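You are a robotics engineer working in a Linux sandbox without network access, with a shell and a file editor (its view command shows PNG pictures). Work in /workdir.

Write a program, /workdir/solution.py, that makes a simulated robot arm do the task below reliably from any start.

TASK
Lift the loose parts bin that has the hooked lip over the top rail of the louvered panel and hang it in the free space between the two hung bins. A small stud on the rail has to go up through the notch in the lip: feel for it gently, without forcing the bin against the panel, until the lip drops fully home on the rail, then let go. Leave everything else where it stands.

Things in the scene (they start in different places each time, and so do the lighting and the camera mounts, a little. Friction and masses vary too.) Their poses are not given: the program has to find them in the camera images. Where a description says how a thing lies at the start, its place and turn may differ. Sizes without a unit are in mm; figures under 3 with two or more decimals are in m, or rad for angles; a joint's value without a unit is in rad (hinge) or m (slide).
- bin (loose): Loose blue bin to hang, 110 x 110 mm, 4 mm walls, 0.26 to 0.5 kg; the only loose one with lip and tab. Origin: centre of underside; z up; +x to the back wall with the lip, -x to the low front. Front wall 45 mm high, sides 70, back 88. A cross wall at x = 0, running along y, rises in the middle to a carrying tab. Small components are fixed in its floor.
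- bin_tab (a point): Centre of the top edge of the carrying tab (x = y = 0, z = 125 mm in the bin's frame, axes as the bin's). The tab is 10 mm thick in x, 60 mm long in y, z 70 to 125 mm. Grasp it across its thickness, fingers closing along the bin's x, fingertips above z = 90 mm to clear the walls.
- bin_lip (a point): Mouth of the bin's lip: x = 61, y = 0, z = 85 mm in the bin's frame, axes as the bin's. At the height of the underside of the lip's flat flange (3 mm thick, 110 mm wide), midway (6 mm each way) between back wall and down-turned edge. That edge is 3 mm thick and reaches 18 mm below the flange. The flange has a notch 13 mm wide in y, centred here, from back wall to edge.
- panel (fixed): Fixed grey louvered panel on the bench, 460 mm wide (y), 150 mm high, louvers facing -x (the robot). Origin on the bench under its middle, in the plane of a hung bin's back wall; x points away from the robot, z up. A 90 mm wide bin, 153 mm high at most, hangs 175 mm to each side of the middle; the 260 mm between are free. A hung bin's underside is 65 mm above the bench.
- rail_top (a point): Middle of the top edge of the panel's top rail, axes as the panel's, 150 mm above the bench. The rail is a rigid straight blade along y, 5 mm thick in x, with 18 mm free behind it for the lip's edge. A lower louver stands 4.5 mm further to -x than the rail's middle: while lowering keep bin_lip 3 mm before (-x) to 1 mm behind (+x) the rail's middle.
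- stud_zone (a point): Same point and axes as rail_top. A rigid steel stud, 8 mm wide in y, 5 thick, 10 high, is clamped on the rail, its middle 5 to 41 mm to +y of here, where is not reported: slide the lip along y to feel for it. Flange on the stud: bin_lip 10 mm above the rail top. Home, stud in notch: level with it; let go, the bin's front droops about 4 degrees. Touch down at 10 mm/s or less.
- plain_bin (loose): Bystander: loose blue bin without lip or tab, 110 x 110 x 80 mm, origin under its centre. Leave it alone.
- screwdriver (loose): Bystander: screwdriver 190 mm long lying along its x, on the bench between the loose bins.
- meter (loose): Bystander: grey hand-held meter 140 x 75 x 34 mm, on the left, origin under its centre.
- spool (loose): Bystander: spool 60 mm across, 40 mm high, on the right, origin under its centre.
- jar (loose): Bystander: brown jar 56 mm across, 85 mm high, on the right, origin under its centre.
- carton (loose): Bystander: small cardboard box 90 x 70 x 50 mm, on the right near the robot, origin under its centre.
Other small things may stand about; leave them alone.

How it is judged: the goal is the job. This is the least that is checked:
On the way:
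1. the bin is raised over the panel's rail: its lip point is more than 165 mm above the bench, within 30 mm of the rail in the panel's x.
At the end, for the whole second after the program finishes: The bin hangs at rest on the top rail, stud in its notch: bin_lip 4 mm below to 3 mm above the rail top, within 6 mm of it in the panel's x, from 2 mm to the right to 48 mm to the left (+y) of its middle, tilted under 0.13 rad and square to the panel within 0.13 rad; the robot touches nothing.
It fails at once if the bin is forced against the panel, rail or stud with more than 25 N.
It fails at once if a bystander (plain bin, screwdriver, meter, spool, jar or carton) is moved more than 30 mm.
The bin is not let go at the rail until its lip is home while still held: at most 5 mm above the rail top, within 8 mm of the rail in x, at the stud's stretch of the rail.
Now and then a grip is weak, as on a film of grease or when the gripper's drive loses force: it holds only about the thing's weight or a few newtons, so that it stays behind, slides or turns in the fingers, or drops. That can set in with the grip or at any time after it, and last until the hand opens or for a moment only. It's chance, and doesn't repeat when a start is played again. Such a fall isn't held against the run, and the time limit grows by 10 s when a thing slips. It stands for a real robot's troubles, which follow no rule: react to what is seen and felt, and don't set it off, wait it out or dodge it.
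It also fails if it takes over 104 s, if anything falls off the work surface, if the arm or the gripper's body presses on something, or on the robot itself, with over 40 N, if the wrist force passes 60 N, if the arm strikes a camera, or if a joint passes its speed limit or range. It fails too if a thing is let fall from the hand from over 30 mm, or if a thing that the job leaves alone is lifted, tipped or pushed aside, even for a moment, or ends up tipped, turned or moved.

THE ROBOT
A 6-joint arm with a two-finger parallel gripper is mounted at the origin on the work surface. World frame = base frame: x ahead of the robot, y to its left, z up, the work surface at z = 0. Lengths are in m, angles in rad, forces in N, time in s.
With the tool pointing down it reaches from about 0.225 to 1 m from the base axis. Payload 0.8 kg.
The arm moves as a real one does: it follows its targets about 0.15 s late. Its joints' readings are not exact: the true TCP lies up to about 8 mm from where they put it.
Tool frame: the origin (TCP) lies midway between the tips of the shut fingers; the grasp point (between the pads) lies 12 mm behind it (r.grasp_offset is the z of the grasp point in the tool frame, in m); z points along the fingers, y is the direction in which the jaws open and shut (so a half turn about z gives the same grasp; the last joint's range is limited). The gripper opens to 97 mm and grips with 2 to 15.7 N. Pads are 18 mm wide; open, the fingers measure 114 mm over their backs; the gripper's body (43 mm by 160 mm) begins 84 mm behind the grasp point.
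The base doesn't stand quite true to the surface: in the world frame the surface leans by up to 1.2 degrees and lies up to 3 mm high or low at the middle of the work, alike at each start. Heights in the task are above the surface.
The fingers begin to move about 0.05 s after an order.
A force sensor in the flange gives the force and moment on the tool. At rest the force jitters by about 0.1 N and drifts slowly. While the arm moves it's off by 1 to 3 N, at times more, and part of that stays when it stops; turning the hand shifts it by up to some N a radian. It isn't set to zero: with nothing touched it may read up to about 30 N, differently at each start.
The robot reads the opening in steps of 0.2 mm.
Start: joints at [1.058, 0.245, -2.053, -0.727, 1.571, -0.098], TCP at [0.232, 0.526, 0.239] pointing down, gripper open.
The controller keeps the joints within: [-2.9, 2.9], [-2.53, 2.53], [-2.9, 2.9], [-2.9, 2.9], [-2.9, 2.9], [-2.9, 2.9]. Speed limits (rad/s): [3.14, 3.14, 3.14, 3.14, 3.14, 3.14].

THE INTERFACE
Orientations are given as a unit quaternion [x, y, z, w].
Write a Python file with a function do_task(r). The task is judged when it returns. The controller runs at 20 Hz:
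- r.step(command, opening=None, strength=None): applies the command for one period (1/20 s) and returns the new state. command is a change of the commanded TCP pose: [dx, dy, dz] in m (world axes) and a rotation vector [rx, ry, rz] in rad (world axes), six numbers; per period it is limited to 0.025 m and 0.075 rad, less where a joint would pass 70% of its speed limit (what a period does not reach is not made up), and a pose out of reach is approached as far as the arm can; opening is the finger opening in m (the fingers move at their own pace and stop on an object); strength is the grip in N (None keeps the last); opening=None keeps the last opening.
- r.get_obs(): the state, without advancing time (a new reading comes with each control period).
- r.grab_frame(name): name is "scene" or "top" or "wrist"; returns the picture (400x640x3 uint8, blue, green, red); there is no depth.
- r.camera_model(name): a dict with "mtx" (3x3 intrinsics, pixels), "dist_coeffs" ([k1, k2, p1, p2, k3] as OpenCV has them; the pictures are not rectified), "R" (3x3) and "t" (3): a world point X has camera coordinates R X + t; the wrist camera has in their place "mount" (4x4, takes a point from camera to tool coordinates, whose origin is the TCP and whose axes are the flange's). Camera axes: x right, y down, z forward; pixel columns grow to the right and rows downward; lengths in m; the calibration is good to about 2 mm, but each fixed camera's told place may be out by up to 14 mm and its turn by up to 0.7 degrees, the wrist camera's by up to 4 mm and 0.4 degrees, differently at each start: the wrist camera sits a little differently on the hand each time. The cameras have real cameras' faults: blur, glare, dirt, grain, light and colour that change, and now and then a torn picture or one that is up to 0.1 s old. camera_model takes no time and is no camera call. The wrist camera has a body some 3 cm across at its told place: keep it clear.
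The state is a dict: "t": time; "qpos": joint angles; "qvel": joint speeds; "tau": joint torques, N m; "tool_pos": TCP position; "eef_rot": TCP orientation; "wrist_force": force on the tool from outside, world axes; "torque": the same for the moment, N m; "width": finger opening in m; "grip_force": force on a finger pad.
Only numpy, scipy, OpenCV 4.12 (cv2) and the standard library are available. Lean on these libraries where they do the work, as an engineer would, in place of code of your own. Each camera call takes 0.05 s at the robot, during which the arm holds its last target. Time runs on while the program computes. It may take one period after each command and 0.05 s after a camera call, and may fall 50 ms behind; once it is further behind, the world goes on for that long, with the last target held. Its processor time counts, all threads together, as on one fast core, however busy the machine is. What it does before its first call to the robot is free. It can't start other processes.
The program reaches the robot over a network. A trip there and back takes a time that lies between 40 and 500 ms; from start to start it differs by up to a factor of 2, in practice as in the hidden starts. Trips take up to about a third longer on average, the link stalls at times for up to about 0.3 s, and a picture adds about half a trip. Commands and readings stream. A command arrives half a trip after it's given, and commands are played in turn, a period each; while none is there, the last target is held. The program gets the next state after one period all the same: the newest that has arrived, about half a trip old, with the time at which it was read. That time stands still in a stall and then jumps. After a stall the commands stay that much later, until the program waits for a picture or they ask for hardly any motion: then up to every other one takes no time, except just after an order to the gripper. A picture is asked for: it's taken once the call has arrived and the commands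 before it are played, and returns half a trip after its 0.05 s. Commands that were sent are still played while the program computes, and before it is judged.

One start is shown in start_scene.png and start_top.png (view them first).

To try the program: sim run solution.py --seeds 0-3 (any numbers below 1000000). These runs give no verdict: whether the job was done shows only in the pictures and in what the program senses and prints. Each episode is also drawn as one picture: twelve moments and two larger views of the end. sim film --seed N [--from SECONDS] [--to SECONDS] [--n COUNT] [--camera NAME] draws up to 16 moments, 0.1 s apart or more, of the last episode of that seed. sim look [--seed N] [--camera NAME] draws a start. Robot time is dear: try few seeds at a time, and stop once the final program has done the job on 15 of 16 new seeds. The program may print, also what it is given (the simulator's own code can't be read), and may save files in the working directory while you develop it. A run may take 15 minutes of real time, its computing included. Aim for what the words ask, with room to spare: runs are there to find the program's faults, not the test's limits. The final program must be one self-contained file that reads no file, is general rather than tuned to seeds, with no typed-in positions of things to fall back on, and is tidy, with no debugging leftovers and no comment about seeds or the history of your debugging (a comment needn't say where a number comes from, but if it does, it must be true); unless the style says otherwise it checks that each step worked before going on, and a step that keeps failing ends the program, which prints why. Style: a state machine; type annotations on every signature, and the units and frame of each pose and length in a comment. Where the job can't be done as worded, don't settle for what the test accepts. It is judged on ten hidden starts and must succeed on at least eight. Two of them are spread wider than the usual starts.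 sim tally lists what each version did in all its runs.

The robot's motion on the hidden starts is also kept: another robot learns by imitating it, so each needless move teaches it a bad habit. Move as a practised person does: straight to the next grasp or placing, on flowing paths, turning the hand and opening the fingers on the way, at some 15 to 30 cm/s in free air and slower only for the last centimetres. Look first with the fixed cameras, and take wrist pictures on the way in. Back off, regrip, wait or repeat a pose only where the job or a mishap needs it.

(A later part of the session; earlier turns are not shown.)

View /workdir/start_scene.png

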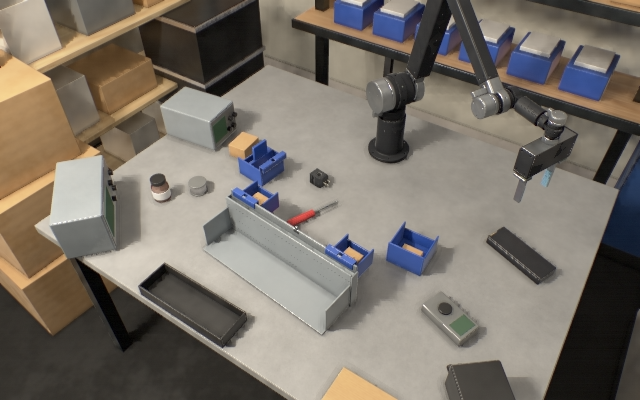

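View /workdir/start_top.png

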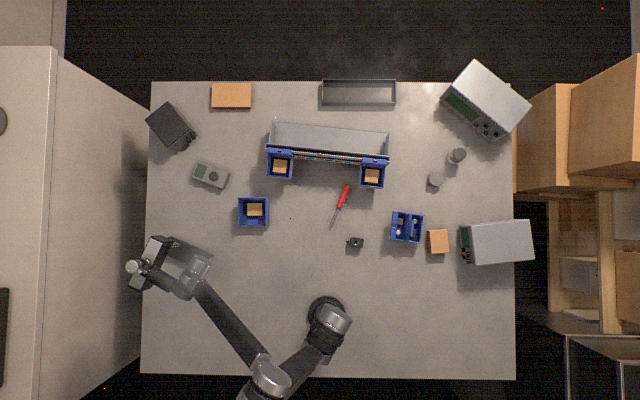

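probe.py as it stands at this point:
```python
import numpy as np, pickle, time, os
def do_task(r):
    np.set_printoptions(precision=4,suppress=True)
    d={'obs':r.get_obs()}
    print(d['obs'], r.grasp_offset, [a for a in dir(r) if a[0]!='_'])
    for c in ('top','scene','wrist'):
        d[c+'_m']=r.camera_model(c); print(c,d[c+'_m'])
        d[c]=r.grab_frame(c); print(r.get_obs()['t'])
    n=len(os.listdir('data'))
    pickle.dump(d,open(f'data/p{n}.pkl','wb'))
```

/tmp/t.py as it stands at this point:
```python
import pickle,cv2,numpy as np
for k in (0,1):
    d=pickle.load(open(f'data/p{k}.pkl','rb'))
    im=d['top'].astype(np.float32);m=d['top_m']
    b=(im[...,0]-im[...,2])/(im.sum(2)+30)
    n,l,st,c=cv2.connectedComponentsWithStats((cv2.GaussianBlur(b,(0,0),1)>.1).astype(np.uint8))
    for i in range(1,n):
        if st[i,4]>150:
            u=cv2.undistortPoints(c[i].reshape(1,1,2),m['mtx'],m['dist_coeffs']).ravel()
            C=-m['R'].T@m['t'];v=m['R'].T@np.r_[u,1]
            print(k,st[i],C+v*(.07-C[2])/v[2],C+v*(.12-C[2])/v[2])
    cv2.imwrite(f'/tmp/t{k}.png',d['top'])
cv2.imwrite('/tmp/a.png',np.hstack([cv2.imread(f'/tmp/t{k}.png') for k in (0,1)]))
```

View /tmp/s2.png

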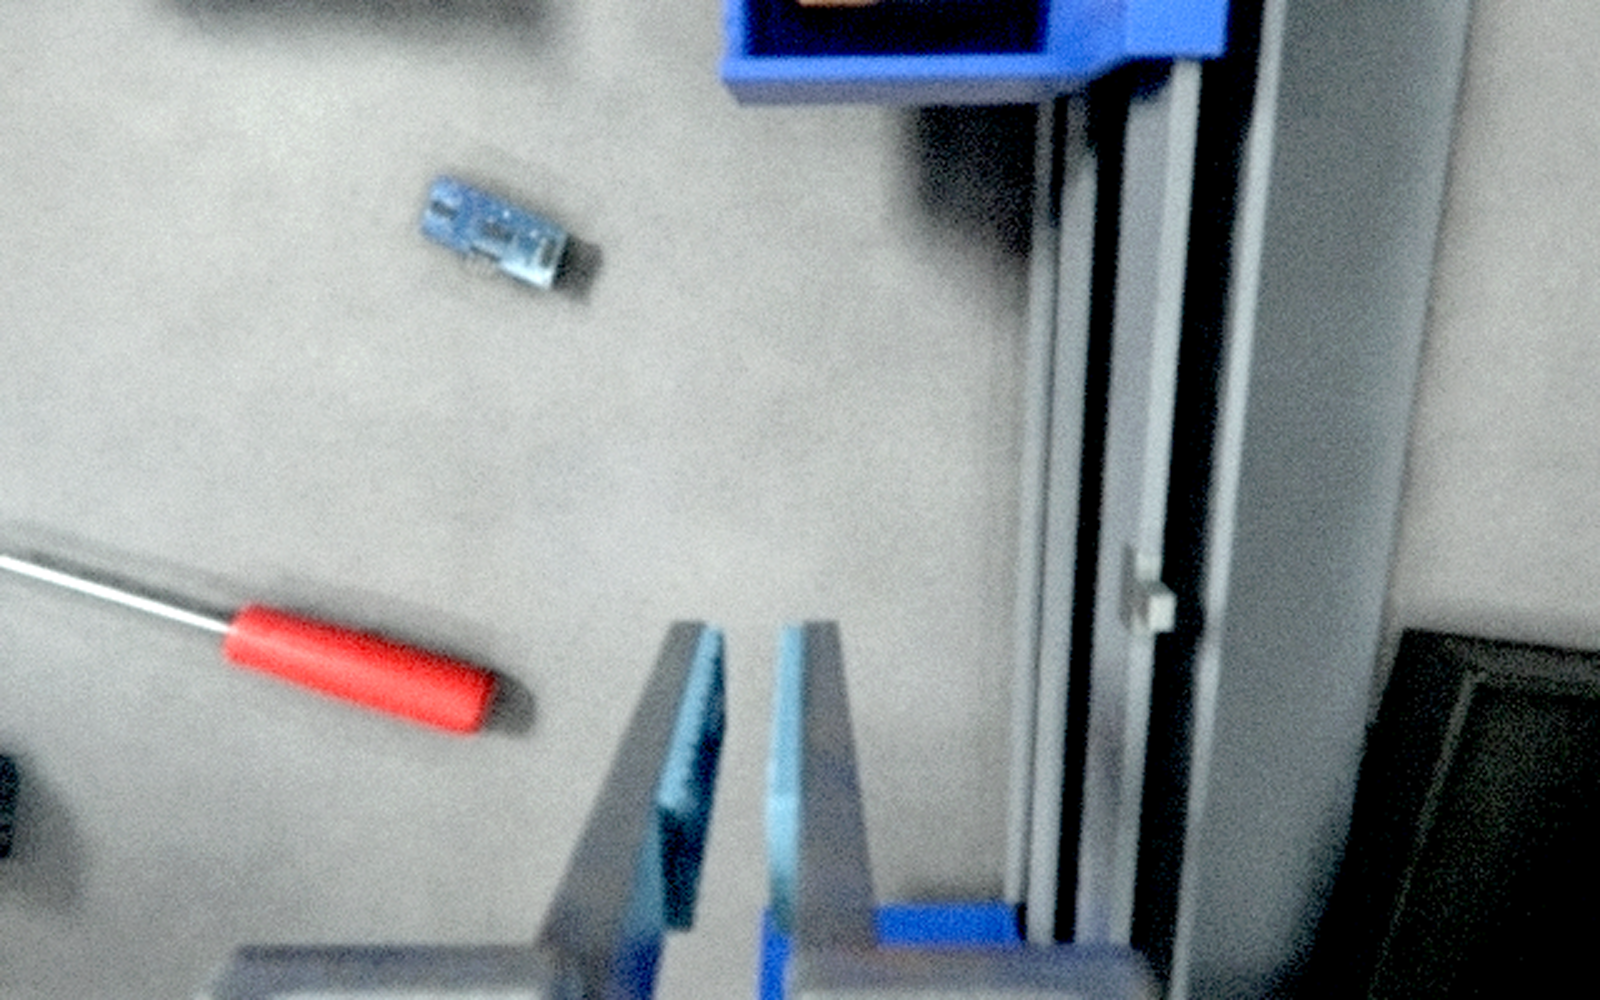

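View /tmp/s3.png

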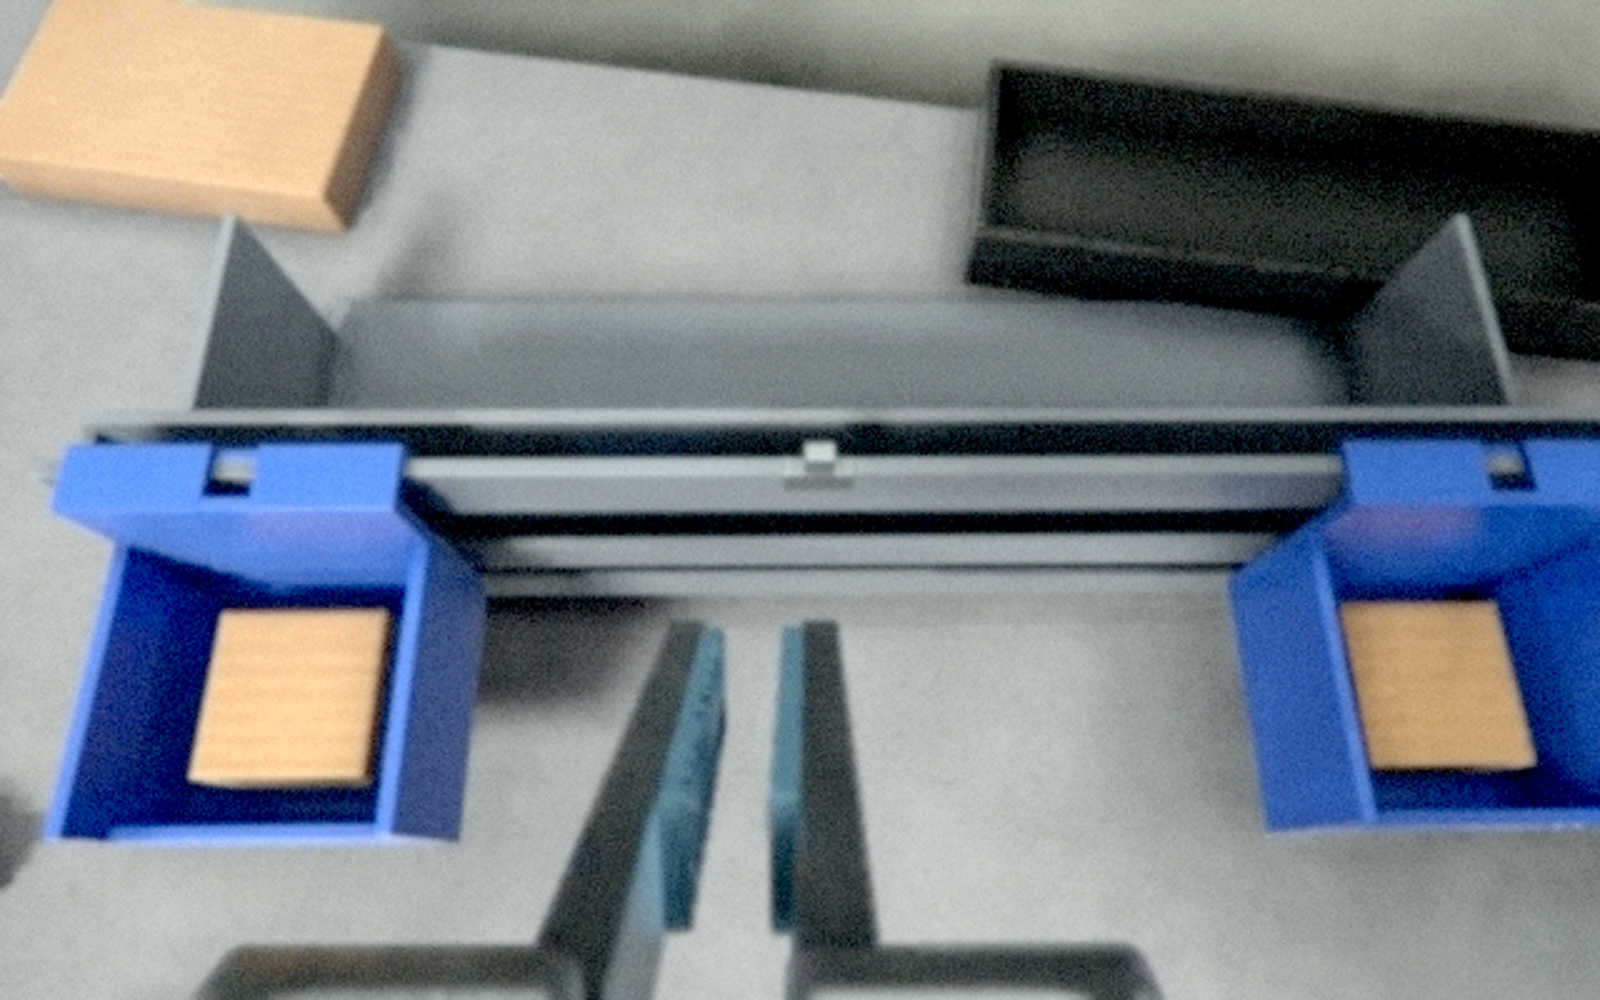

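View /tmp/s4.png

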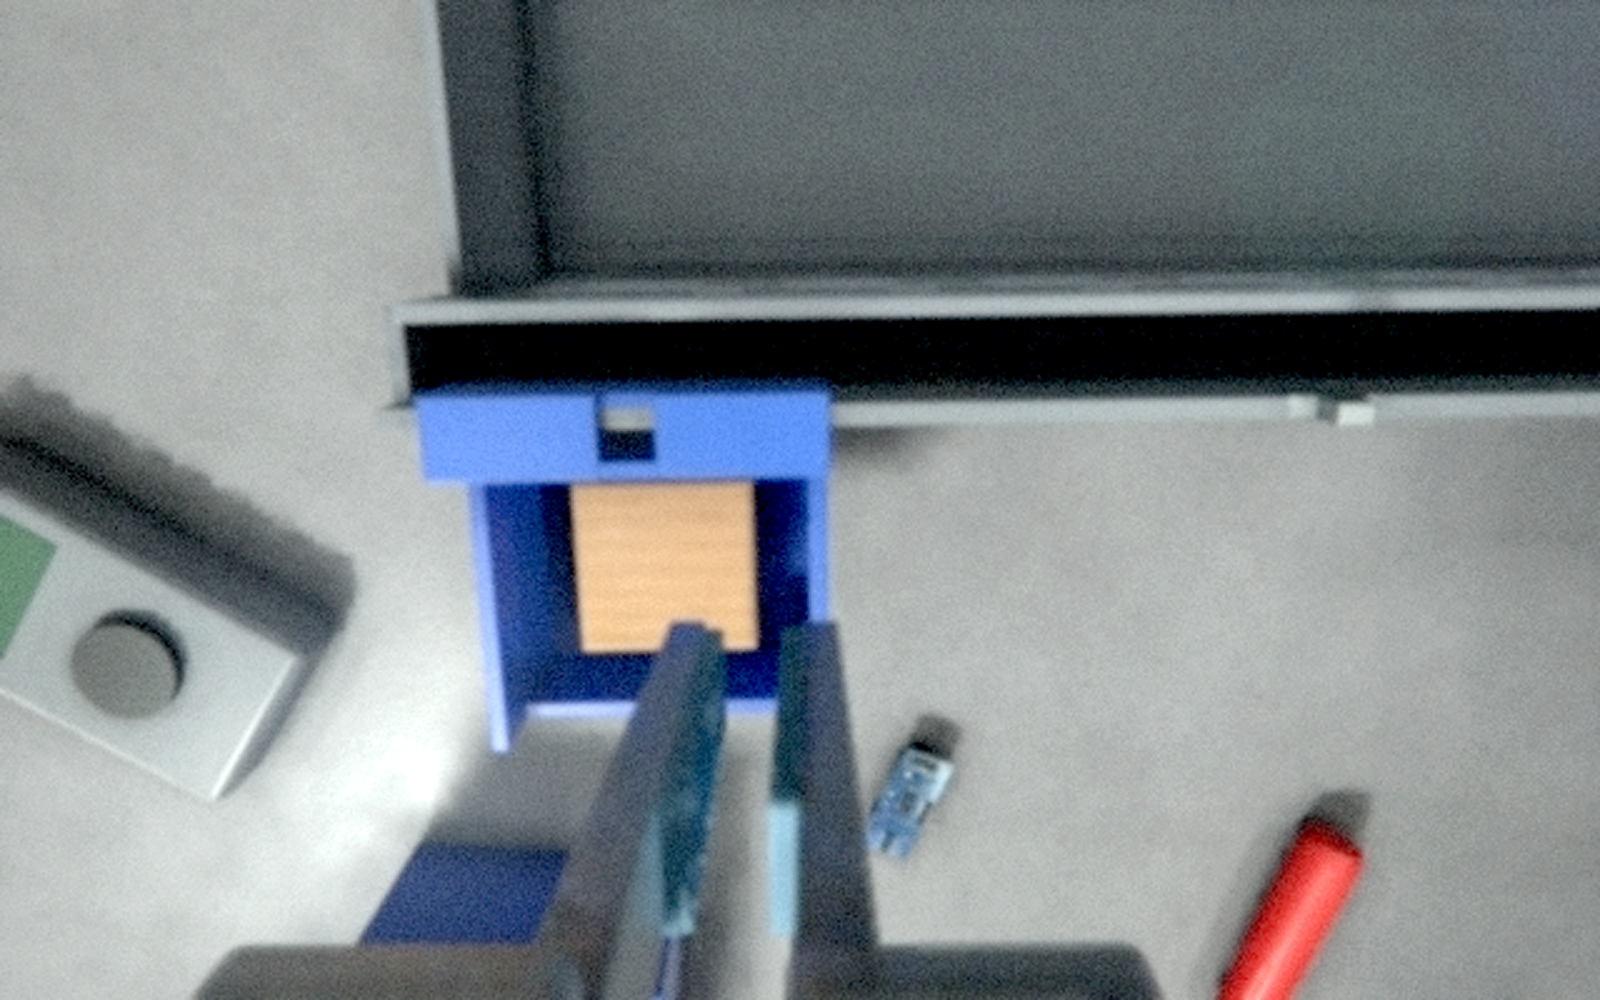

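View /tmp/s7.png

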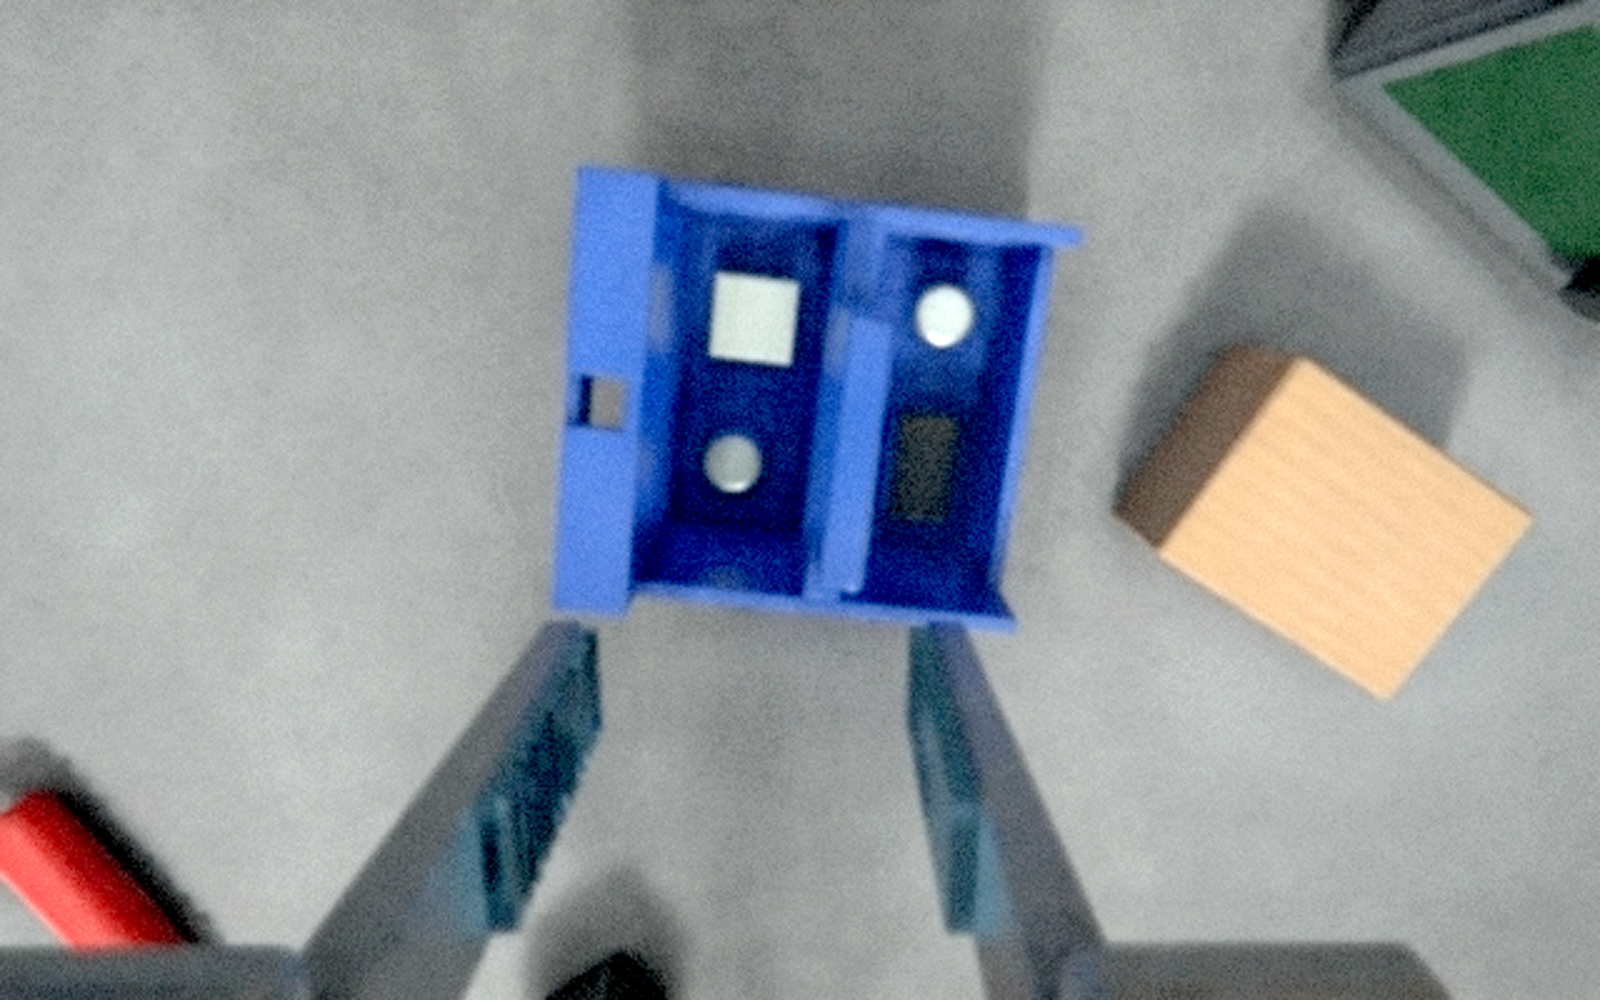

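```bash
cd /workdir; cat > /tmp/m.py <<'E'
import pickle,cv2,numpy as np
from scipy.spatial.transform import Rotation as Rot
from scipy.optimize import least_squares
np.set_printoptions(precision=1,suppress=True)
out,log,m=pickle.load(open('data/survey.pkl','rb'))
def T(k):
    o=out[k][1];A=np.eye(4);A[:3,:3]=Rot.from_quat(o['eef_rot']).as_matrix();A[:3,3]=o['tool_pos'];return A@m['mount']
def proj(k,X):
    c=np.linalg.inv(T(k))@np.r_[X,1];u=m['mtx']@c[:3];return u[:2]/u[2]
def tri(name,obs):
    f=lambda X:np.concatenate([proj(k,X)-((np.array(u)+.5)/2.5-.5) for k,u in obs.items()])
    s=least_squares(f,[.65,.1,.1]);Y=Rot.from_euler('z',-7.6,degrees=True).apply(s.x-[.69,.084,0])
    print(name,Y*1000,s.fun)
tri('flange far inner',{2:(1226,55),3:(403,444),4:(829,392)})
tri('flange near inner',{2:(1124,58),3:(398,511),4:(829,479)})
tri('flange far outer',{3:(68,446),4:(416,396)})
tri('flange near outer',{3:(52,514),4:(424,481)})
tri('side top front inner',{2:(722,80),3:(392,838)})
tri('side top front outer',{3:(47,838),4:(492,752)})
tri('side bottom front',{2:(738,101),3:(458,840)})
tri('stud top',{2:(1160,612),3:(820,450),4:(1356,414)})
tri('backplate end',{3:(88,414),4:(396,308)})
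tri('tan',{3:(222,610),4:(571,470)})
tri('tan',{3:(189,779),4:(582,653)})
tri('tan',{3:(369,780),4:(757,651)})
tri('front top',{3:(240,836),4:(660,715)})
E
python3 /tmp/m.py
```

```text
flange far inner [-12.2 111.  149.8] [-0.3 -5.9  4.2 -0.2  3.8  0.3]
flange near inner [-31.9 110.5 149.3] [-0.2 -5.8  3.2  0.5  4.4 -0.2]
flange far outer [-12.9 204.6 150.2] [ 0.4 -0.2 -0.3  0.2]
flange near outer [-32.4 204.8 149.2] [-0.1  0.   0.1 -0.1]
side top front inner [-112.5  105.9  138.7] [-2.1 -0.9  1.2 -2.3]
side top front outer [-113.5  202.9  124.3] [-0.9  0.3  1.  -0.8]
side bottom front [-112.3  107.7   85.1] [-0.6 -0.2  0.3 -0.6]
stud top [-16.9  -2.2 155.9] [ 1.4 -5.4  3.7  0.1  2.2  1.6]
backplate end [  4.7 214.2 133.4] [ 1.1 -0.5 -0.9  0.7]
tan [-43.9 186.2  93.3] [ 1.7 -0.9 -1.6  1.2]
tan [-96.3 183.8  98.6] [-0.2  0.1  0.2 -0.1]
tan [-96.6 132.7  96.1] [-0.6  0.3  0.6 -0.5]
front top [-112.2  160.9  107.1] [ 0.4 -0.2 -0.4  0.3]
```

```bash
cd /workdir; python3 -c "import matplotlib" ; cat > /tmp/l.py <<'E'
import pickle,numpy as np
np.set_printoptions(precision=2,suppress=True,linewidth=200)
out,log,m=pickle.load(open('data/survey.pkl','rb'))
for P,o in log[35:112]: print(round(o['t'],2),(o['tool_pos']-P)*1000,o['wrist_force'],o['torque'],round(o['width']*1000,1),np.abs(o['qvel']).max().round(3))
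E
python3 /tmp/l.py
```

```bash
cd /workdir; sed -i 's/^    print(d.*$//; s/; print(c,d\[c+._m.\])//; s/; print(r.get_obs.*$//; s/n=len(os.listdir(.data.))/n=int(abs(d["top_m"]["t"][0])*1e7)/; s#data/p{n}#data/f{n}#' probe.py; sim run probe.py --seeds 2-17 | tail -3; ls data; python3 -c "
import pickle,glob,cv2,numpy as np
D=[pickle.load(open(f,'rb')) for f in sorted(glob.glob('data/f*.pkl'))]
im=[np.hstack([d['top'][70:290,170:490],d['scene'][100:320,170:490]]) for d in D]+[np.zeros((220,640,3),np.uint8)]*2
cv2.imwrite('/tmp/a.png',np.vstack([np.hstack(im[i:i+3]) for i in range(0,18,3)]))"
```

View /tmp/a.png

```text
1.75 [-54.18  50.93  -0.39] [ 1.48 -4.09 -3.49] [-0.09  0.   -0.05] 50.0 0.736
1.8 [-48.35  45.18  -0.11] [ 1.17 -3.42 -1.53] [-0.07 -0.02 -0.05] 50.0 0.668
1.84 [-43.93  40.83   0.1 ] [ 2.51 -3.68 -0.86] [-0.11 -0.02 -0.04] 50.0 0.609
1.89 [-37.43  34.43   0.4 ] [ 1.82 -4.73 -1.43] [-0.08 -0.02 -0.05] 50.0 0.54
1.95 [-29.35  26.49   0.82] [ 3.41 -3.64 -3.26] [-0.09 -0.03 -0.04] 50.0 0.459
2.0 [-22.68  19.92   1.1 ] [ 2.5  -4.12 -2.77] [-0.06 -0.02 -0.04] 50.0 0.387
2.04 [-17.45  14.79   1.34] [ 1.25 -3.97 -2.35] [-0.09 -0.02 -0.05] 50.0 0.327
2.1 [-11.52   9.07   1.58] [ 2.32 -4.   -2.78] [-0.09 -0.03 -0.02] 50.0 0.249
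2.14 [-8.12  6.    1.71] [ 1.93 -3.04 -3.1 ] [-0.09 -0.   -0.02] 50.0 0.187
2.19 [-4.97  3.39  1.71] [ 3.13 -3.53 -3.22] [-0.07 -0.01 -0.04] 50.0 0.12
2.24 [-2.95  1.89  1.61] [ 3.21 -3.66 -2.48] [-0.07 -0.01 -0.05] 50.0 0.073
2.29 [-1.85  1.22  1.41] [ 2.46 -3.32 -2.38] [-0.06 -0.02 -0.04] 50.0 0.039
2.35 [-1.2   0.93  1.21] [ 2.16 -3.65 -2.84] [-0.07 -0.01 -0.06] 50.0 0.022
2.4 [-0.88  0.88  1.11] [ 2.03 -3.53 -2.59] [-0.07 -0.01 -0.05] 50.0 0.015
2.68 [0.79 1.11 2.59] [ 1.84 -3.68 -2.86] [-0.07 -0.01 -0.04] 50.0 0.004
2.74 [3.23 2.21 7.54] [ 1.56 -3.71 -3.13] [-0.05 -0.01 -0.03] 50.0 0.002
2.78 [ 7.    4.06 15.48] [ 1.63 -3.25 -2.84] [-0.07  0.01 -0.03] 50.0 0.002
2.83 [11.8   6.39 25.61] [ 1.58 -3.17 -3.13] [-0.05 -0.01 -0.04] 48.8 0.003
2.88 [17.33  8.93 37.07] [ 1.06 -3.44 -2.83] [-0.06  0.01 -0.03] 44.0 0.035
2.93 [24.09 11.35 49.18] [ 1.66 -3.77 -1.12] [-0.04 -0.02 -0.04] 37.4 0.265
2.99 [28.71 12.83 57.01] [ 2.27 -4.22 -1.63] [-0.04 -0.04 -0.04] 29.1 0.361
3.04 [30.11 13.48 59.76] [ 2.37 -4.39 -2.13] [-0.04 -0.02 -0.07] 21.9 0.471
3.08 [30.1  13.52 59.64] [ 1.91 -4.2  -2.95] [-0.07 -0.01 -0.04] 15.9 0.551
3.11 [29.97 13.47 59.31] [ 3.24 -4.95 -2.6 ] [-0.05 -0.01 -0.07] 13.5 0.584
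3.18 [22.7   9.93 43.78] [ 1.93 -4.21 -2.89] [-0.07  0.01 -0.04] 10.7 0.616
3.23 [17.25  7.33 32.36] [ 2.94 -4.06 -4.23] [-0.07  0.01 -0.06] 10.3 0.574
3.28 [12.23  5.   22.12] [ 2.6  -3.57 -3.54] [-0.05  0.02 -0.05] 10.1 0.468
3.33 [ 8.2   3.15 14.01] [ 0.8  -4.07 -4.24] [-0.06  0.03 -0.05] 10.1 0.351
3.38 [5.42 1.86 8.36] [ 1.6  -5.26 -3.04] [-0.07  0.02 -0.06] 10.1 0.247
3.43 [3.77 1.1  5.06] [ 2.62 -4.07 -2.49] [-0.08  0.01 -0.05] 10.1 0.148
3.48 [2.89 0.71 3.47] [ 2.94 -3.72 -2.82] [-0.06  0.01 -0.06] 10.1 0.084
3.53 [2.45 0.57 2.86] [ 2.69 -3.35 -3.2 ] [-0.07 -0.01 -0.06] 10.1 0.047
3.58 [2.19 0.56 2.59] [ 2.8  -3.36 -3.19] [-0.04  0.   -0.07] 10.1 0.025
3.89 [1.51 0.51 0.61] [ 2.22 -3.52 -2.74] [-0.05  0.   -0.04] 10.1 0.005
3.94 [ 3.77  0.51 -1.54] [ 2.39 -3.51 -2.73] [-0.06  0.   -0.06] 10.1 0.004
3.98 [ 7.43  0.49 -4.86] [ 2.15 -3.39 -2.52] [-0.06 -0.   -0.06] 10.1 0.003
4.03 [12.1   0.48 -9.17] [ 2.02 -3.41 -2.72] [-0.05 -0.   -0.02] 10.1 0.008
4.09 [ 17.04   0.45 -14.36] [ 2.56 -3.37 -3.25] [-0.07 -0.01 -0.05] 10.1 0.029
4.14 [ 21.56   0.43 -20.25] [ 2.95 -3.36 -2.57] [-0.05 -0.04 -0.04] 10.1 0.067
4.18 [ 25.28   0.34 -25.14] [ 3.01 -4.42 -2.91] [-0.06 -0.04 -0.06] 10.1 0.106
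4.22 [ 27.84   0.28 -28.53] [ 2.51 -4.57 -3.72] [-0.07 -0.02 -0.05] 10.1 0.172
4.28 [ 25.96   0.07 -27.23] [ 2.27 -3.34 -3.51] [-0.07 -0.02 -0.03] 10.1 0.292
4.34 [ 22.75  -0.14 -23.01] [ 2.31 -4.04 -2.96] [-0.07 -0.01 -0.04] 10.1 0.347
4.38 [ 19.37  -0.29 -18.72] [ 2.26 -3.16 -2.29] [-0.06 -0.   -0.05] 10.1 0.355
4.44 [ 13.64  -0.52 -11.96] [ 2.45 -4.55 -1.93] [-0.06 -0.01 -0.07] 10.1 0.328
4.48 [ 9.88 -0.65 -7.73] [ 2.59 -3.85 -2.25] [-0.07  0.02 -0.05] 10.1 0.287
4.52 [ 7.3  -0.74 -4.81] [ 2.5  -3.6  -2.18] [-0.07  0.03 -0.05] 10.1 0.243
4.58 [ 3.92 -0.88 -1.11] [ 3.09 -4.12 -1.54] [-0.06  0.01 -0.05] 10.1 0.149
4.62 [ 2.25 -0.94  0.61] [ 2.57 -4.59 -2.1 ] [-0.06  0.01 -0.05] 10.1 0.074
4.67 [ 1.49 -0.96  1.15] [ 2.22 -4.15 -2.72] [-0.06  0.03 -0.05] 10.1 0.03
4.74 [ 0.81 -1.01  1.  ] [ 2.77 -3.82 -2.88] [-0.07 -0.   -0.05] 10.1 0.012
4.79 [ 0.62 -0.99  0.85] [ 2.38 -3.71 -2.32] [-0.05 -0.01 -0.05] 10.1 0.004
5.07 [ 0.47 -0.92  0.74] [ 2.47 -4.39 -2.2 ] [-0.07  0.   -0.06] 10.1 0.011
5.12 [ 0.39 -0.58  0.61] [ 2.8  -3.93 -1.73] [-0.04 -0.   -0.07] 10.1 0.01
5.17 [ 0.31 -0.31  0.49] [ 2.46 -3.82 -1.84] [-0.05 -0.01 -0.05] 10.1 0.008
5.23 [ 0.2  -0.06  0.25] [ 2.64 -3.1  -1.88] [-0.05  0.01 -0.04] 10.1 0.014
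5.28 [ 0.08  0.18 -0.02] [ 2.4  -3.63 -2.49] [-0.05 -0.   -0.07] 10.1 0.043
5.33 [-0.2   0.37 -0.53] [ 2.13 -3.72 -1.8 ] [-0.06  0.   -0.06] 10.1 0.076
5.38 [-0.92  0.84 -1.46] [ 2.1  -4.42 -2.82] [-0.07 -0.01 -0.06] 10.1 0.131
5.43 [-1.08  1.47 -1.99] [ 2.13 -5.06 -3.08] [-0.06 -0.01 -0.03] 10.1 0.185
5.47 [-1.2   2.   -2.29] [ 2.08 -4.47 -2.55] [-0.07 -0.01 -0.05] 10.1 0.22
5.5 [-1.32  2.63 -2.57] [ 2.1  -4.97 -2.73] [-0.06 -0.01 -0.04] 10.1 0.257
5.55 [-1.41  3.53 -2.59] [ 2.79 -4.37 -2.55] [-0.06  0.   -0.06] 10.1 0.312
5.62 [-1.43  3.98 -2.46] [ 1.19 -4.36 -2.5 ] [-0.07  0.   -0.04] 10.1 0.379
5.67 [-1.56  4.07 -2.7 ] [ 2.28 -3.95 -2.6 ] [-0.08  0.03 -0.04] 10.1 0.415
5.72 [-1.62  4.14 -2.95] [ 1.89 -4.45 -2.65] [-0.09  0.01 -0.05] 10.1 0.472
5.78 [-1.63  4.19 -3.09] [ 2.02 -5.18 -3.21] [-0.09  0.04 -0.05] 10.1 0.539
5.83 [-1.67  4.19 -3.3 ] [ 1.99 -4.66 -2.6 ] [-0.09  0.02 -0.06] 10.1 0.594
5.88 [-1.76  4.2  -3.61] [ 1.48 -4.71 -2.79] [-0.09  0.04 -0.05] 10.1 0.636
5.92 [-1.8   4.19 -3.79] [ 0.67 -4.31 -3.49] [-0.1   0.04 -0.05] 10.1 0.686
5.97 [-1.84  4.17 -3.96] [-0.33 -5.81 -3.02] [-0.1   0.06 -0.04] 10.1 0.733
6.01 [-1.94  4.16 -4.34] [ 1.24 -5.45 -2.75] [-0.11  0.06 -0.07] 10.1 0.764
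6.08 [-1.83  4.13 -4.07] [ 1.88 -6.17 -2.05] [-0.1   0.06 -0.06] 10.1 0.826
6.12 [-1.88  4.12 -4.27] [ 0.94 -5.15 -2.92] [-0.1   0.08 -0.05] 10.1 0.861
6.18 [-1.84  4.1  -4.21] [ 0.64 -5.97 -2.9 ] [-0.12  0.12 -0.07] 10.1 0.882
6.22 [-2.04  4.02 -4.58] [ 0.29 -5.12 -2.75] [-0.12  0.12 -0.04] 10.1 0.828
6.27 [-2.2   4.01 -4.93] [-0.18 -6.12 -2.74] [-0.11  0.14 -0.07] 10.1 0.864
Traceback (most recent call last):
  File "<string>", line 1, in <module>
    import matplotlib
ModuleNotFoundError: No module named 'matplotlib'
```

```text
seed 17: ran (1.97 s)
  peaks (forces smoothed over 0.04 s; joint_speed as a share of its limit): {'wrist_N': 0.02, 'joint_speed': 0.0}
16 run
f134328.pkl
f160067.pkl
f171537.pkl
f177960.pkl
f185532.pkl
f197195.pkl
f200219.pkl
f211234.pkl
f258238.pkl
f272685.pkl
f41229.pkl
f42735.pkl
f51839.pkl
f63879.pkl
f75510.pkl
f89297.pkl
p0.pkl
p1.pkl
survey.pkl
```

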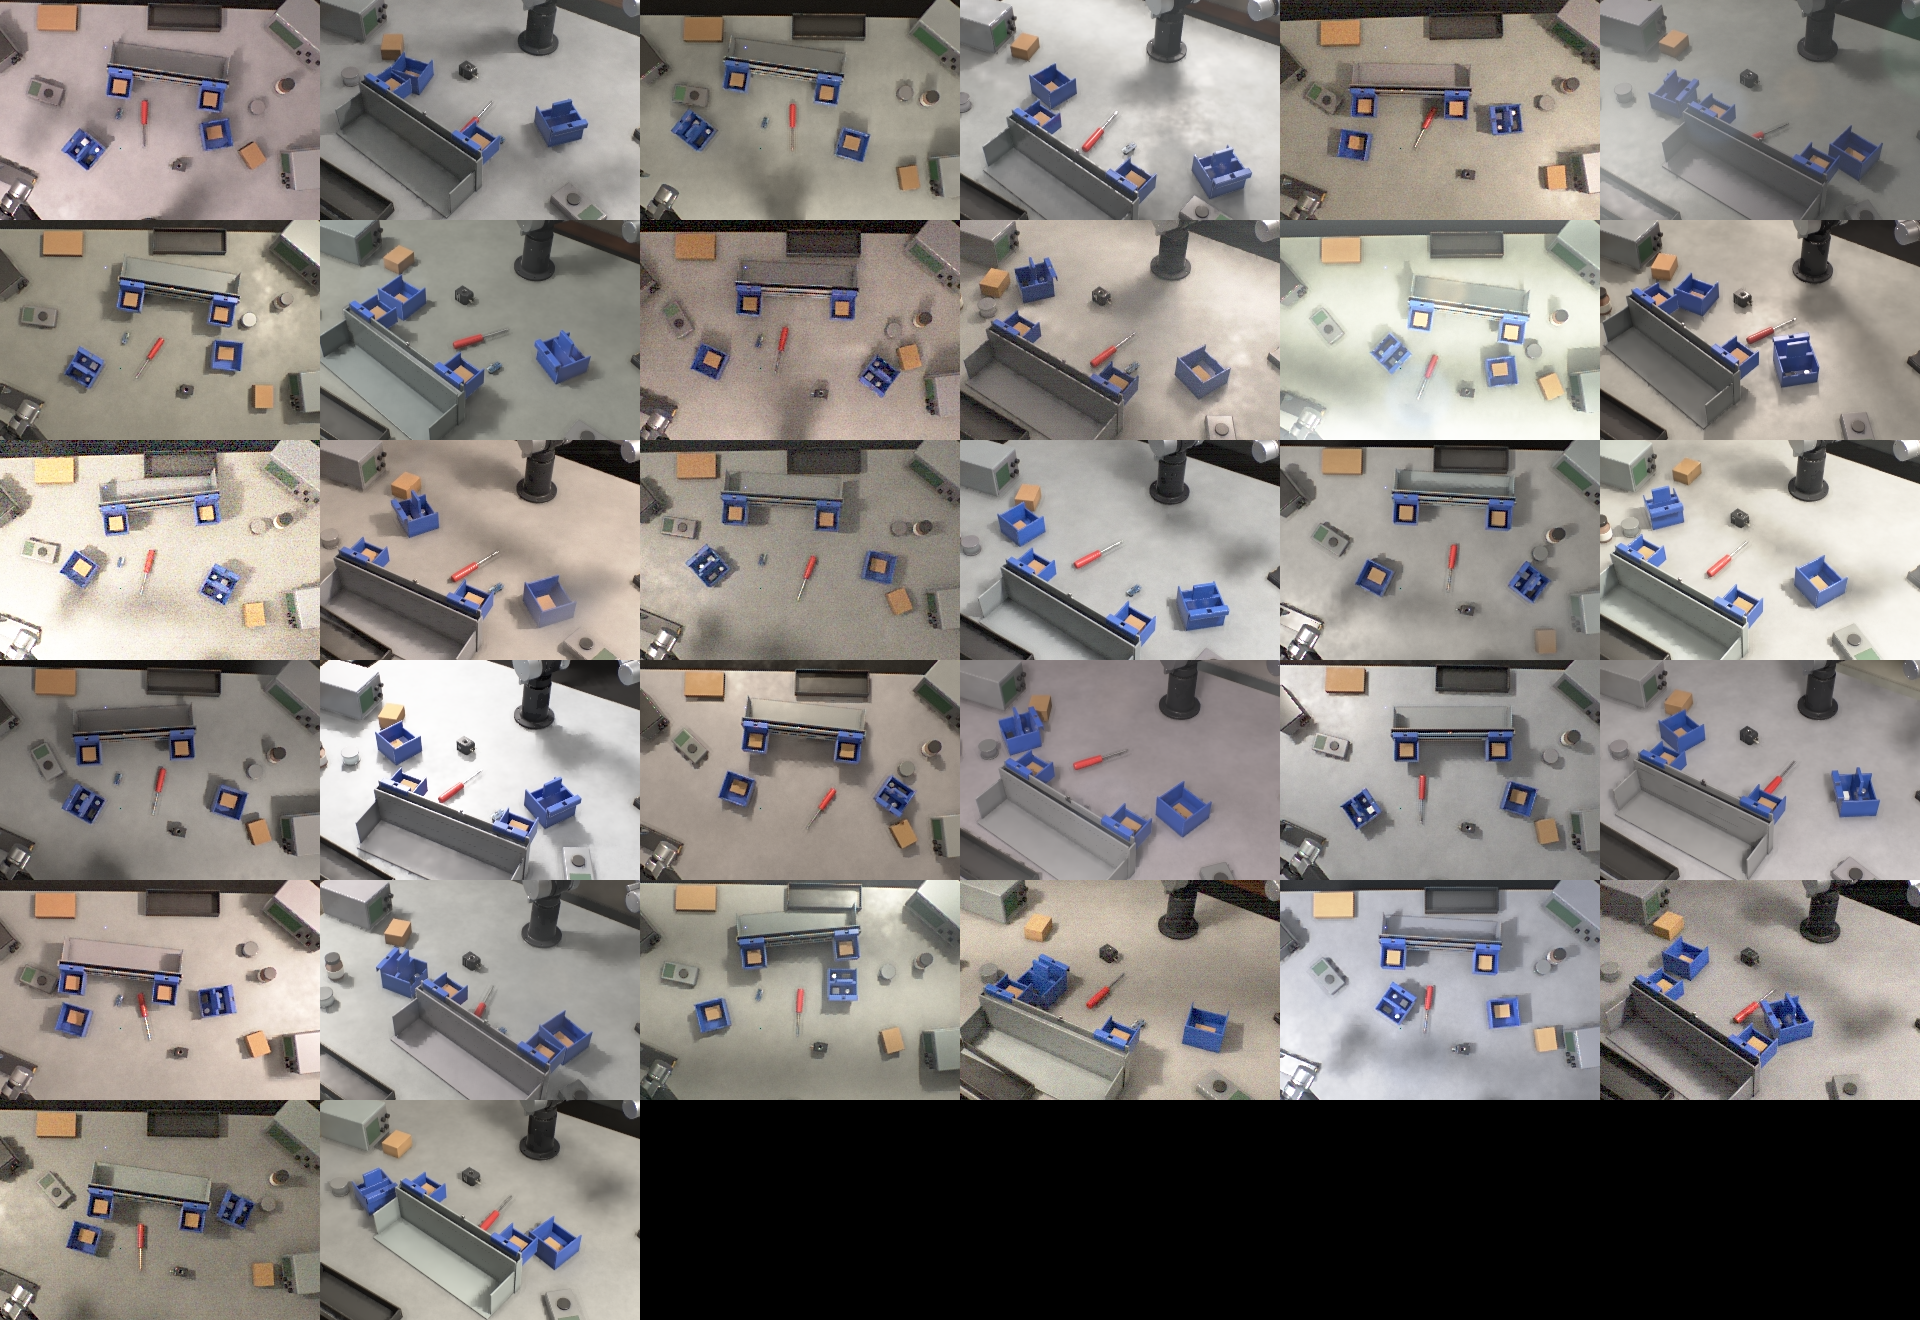

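```bash
cd /workdir; cat > /tmp/m2.py <<'E'
exec(open('/tmp/m.py').read().split("tri('flange far inner'")[0])
# rail frame, mm. unknown dims + per-picture pose corrections
names='far near front side bott tanx0 tanx1 tany0 tany1 tanz bpx bpz bpx2 studx study fz'.split()
x0=np.array([5.5,-13.5,-95,135,70,-27,-80,150,200,100,20,140,24,0,20,110.])
def res(v):
    d=dict(zip(names,v));g=lambda s:np.array(eval(s,{},d),float)
    O={2:[('far,130,153',1226,55),('near,130,153',1124,58),('front,130,side',722,80),('front,130,bott',738,101),('studx,study,160',1160,612)],
       3:[('far,130,153',403,444),('near,130,153',398,511),('far,220,153',68,446),('near,220,153',52,514),('front,130,side',392,838),('front,220,side',47,838),('front,130,bott',458,840),
          ('far,-130,153',1341,439),('near,-130,153',1352,507),('front,-130,side',1362,823),('front,-130,bott',1268,831),('studx,study,160',820,450),('tanx0,tany1,tanz',222,610),('tanx1,tany1,tanz',189,779),('tanx1,tany0,tanz',369,780)],
       4:[('far,130,153',829,392),('near,130,153',829,479),('far,220,153',416,396),('near,220,153',424,481),('front,220,side',492,752),('studx,study,160',1356,414),('tanx1,tany1,tanz',582,653),('tanx1,tany0,tanz',757,651)]}
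    Ls={2:[('2.5,0,150',1200,65),('2.5,0,150',1135,900),('bpx,0,bpz',1264,20),('bpx,0,bpz',1172,960),('bpx2,0,bpz',1287,20),('bpx2,0,bpz',1190,960)],
        3:[('2.5,0,150',600,459),('2.5,0,150',1100,456),('bpx,0,bpz',600,425),('bpx,0,bpz',1100,423),('bpx2,0,bpz',600,409),('bpx2,0,bpz',1100,408)],
        4:[('2.5,0,150',900,401),('-2.5,0,150',900,423),('2.5,0,150',1550,393),('-2.5,0,150',1550,416),('bpx,0,bpz',900,316),('bpx2,0,bpz',900,296),('bpx,0,bpz',1550,310),('bpx2,0,bpz',1550,290)]}
    r=[]
    for j,k in enumerate(O):
        p=v[len(names)+6*j:][:6]
        W=lambda X:(Rot.from_euler('z',7.6,degrees=True)*Rot.from_rotvec(p[3:]/57.3)).apply(X/1000)+np.array([.672,.06,0])+p[:3]/1000
        for s,a,b in O[k]: r+=list(proj(k,W(g(s)))-((np.array([a,b])+.5)/2.5-.5))
        for s,a,b in Ls[k]:
            A=proj(k,W(g(s)));B=proj(k,W(g(s)+[0,100,0]));t=(B-A)/np.linalg.norm(B-A);e=(np.array([a,b])+.5)/2.5-.5-A;r.append(t[0]*e[1]-t[1]*e[0])
        r+=list(p[:3]/30)+list(p[3:]/3)
    r+=list((v[:len(names)]-x0)/50)
    return np.array(r)
s=least_squares(res,np.r_[x0,np.zeros(18)],loss='soft_l1');print(dict(zip(names,s.x.round(1).tolist())));print(s.x[len(names):].reshape(3,6));print(s.fun)
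E
python3 /tmp/m2.py
```

```text
{'far': 5.6, 'near': -13.9, 'front': -95.1, 'side': 125.7, 'bott': 68.7, 'tanx0': -27.2, 'tanx1': -78.3, 'tany0': 148.9, 'tany1': 200.4, 'tanz': 99.6, 'bpx': 20.0, 'bpz': 134.3, 'bpx2': 24.8, 'studx': 0.1, 'study': 16.1, 'fz': 110.0}
[[ 5.   5.7 -6.5  2.  -0.3  0.9]
 [ 4.3  9.6 -7.3  1.3 -0.2  0.7]
 [ 3.3  8.2 -4.1  1.1  0.2  0.4]]
[-0.4  0.   0.1 -0.3 -0.7  0.2  0.6  0.3  0.9 -0.1 -1.1  0.6  0.2  0.
  0.2  0.2  0.2  0.2 -0.2  0.7 -0.1  0.3  0.3  0.1 -1.4  0.3  0.6 -0.2
 -0.1 -0.2  0.1 -1.1 -0.3  0.7  0.1  0.4 -0.3  0.8  0.8 -0.2 -0.4 -0.1
  0.2 -0.2  0.1  0.6  0.2  0.   0.3  0.6 -0.6 -0.6 -0.3  0.1 -0.4 -0.3
  0.1 -0.1  0.1  0.3 -0.2  0.4 -0.1  0.2 -0.2 -0.5 -0.1 -0.7 -0.1 -0.2
  0.4  0.6 -0.1 -0.   0.   0.3 -0.6  0.2  0.6 -0.2  0.2  0.2  0.3 -0.1
  0.3 -0.1  0.  -0.3  0.1  0.3 -0.1  0.4  0.1  0.1  0.  -0.  -0.  -0.2
 -0.  -0.   0.  -0.   0.  -0.  -0.  -0.1  0.   0.  -0.1  0. ]
```

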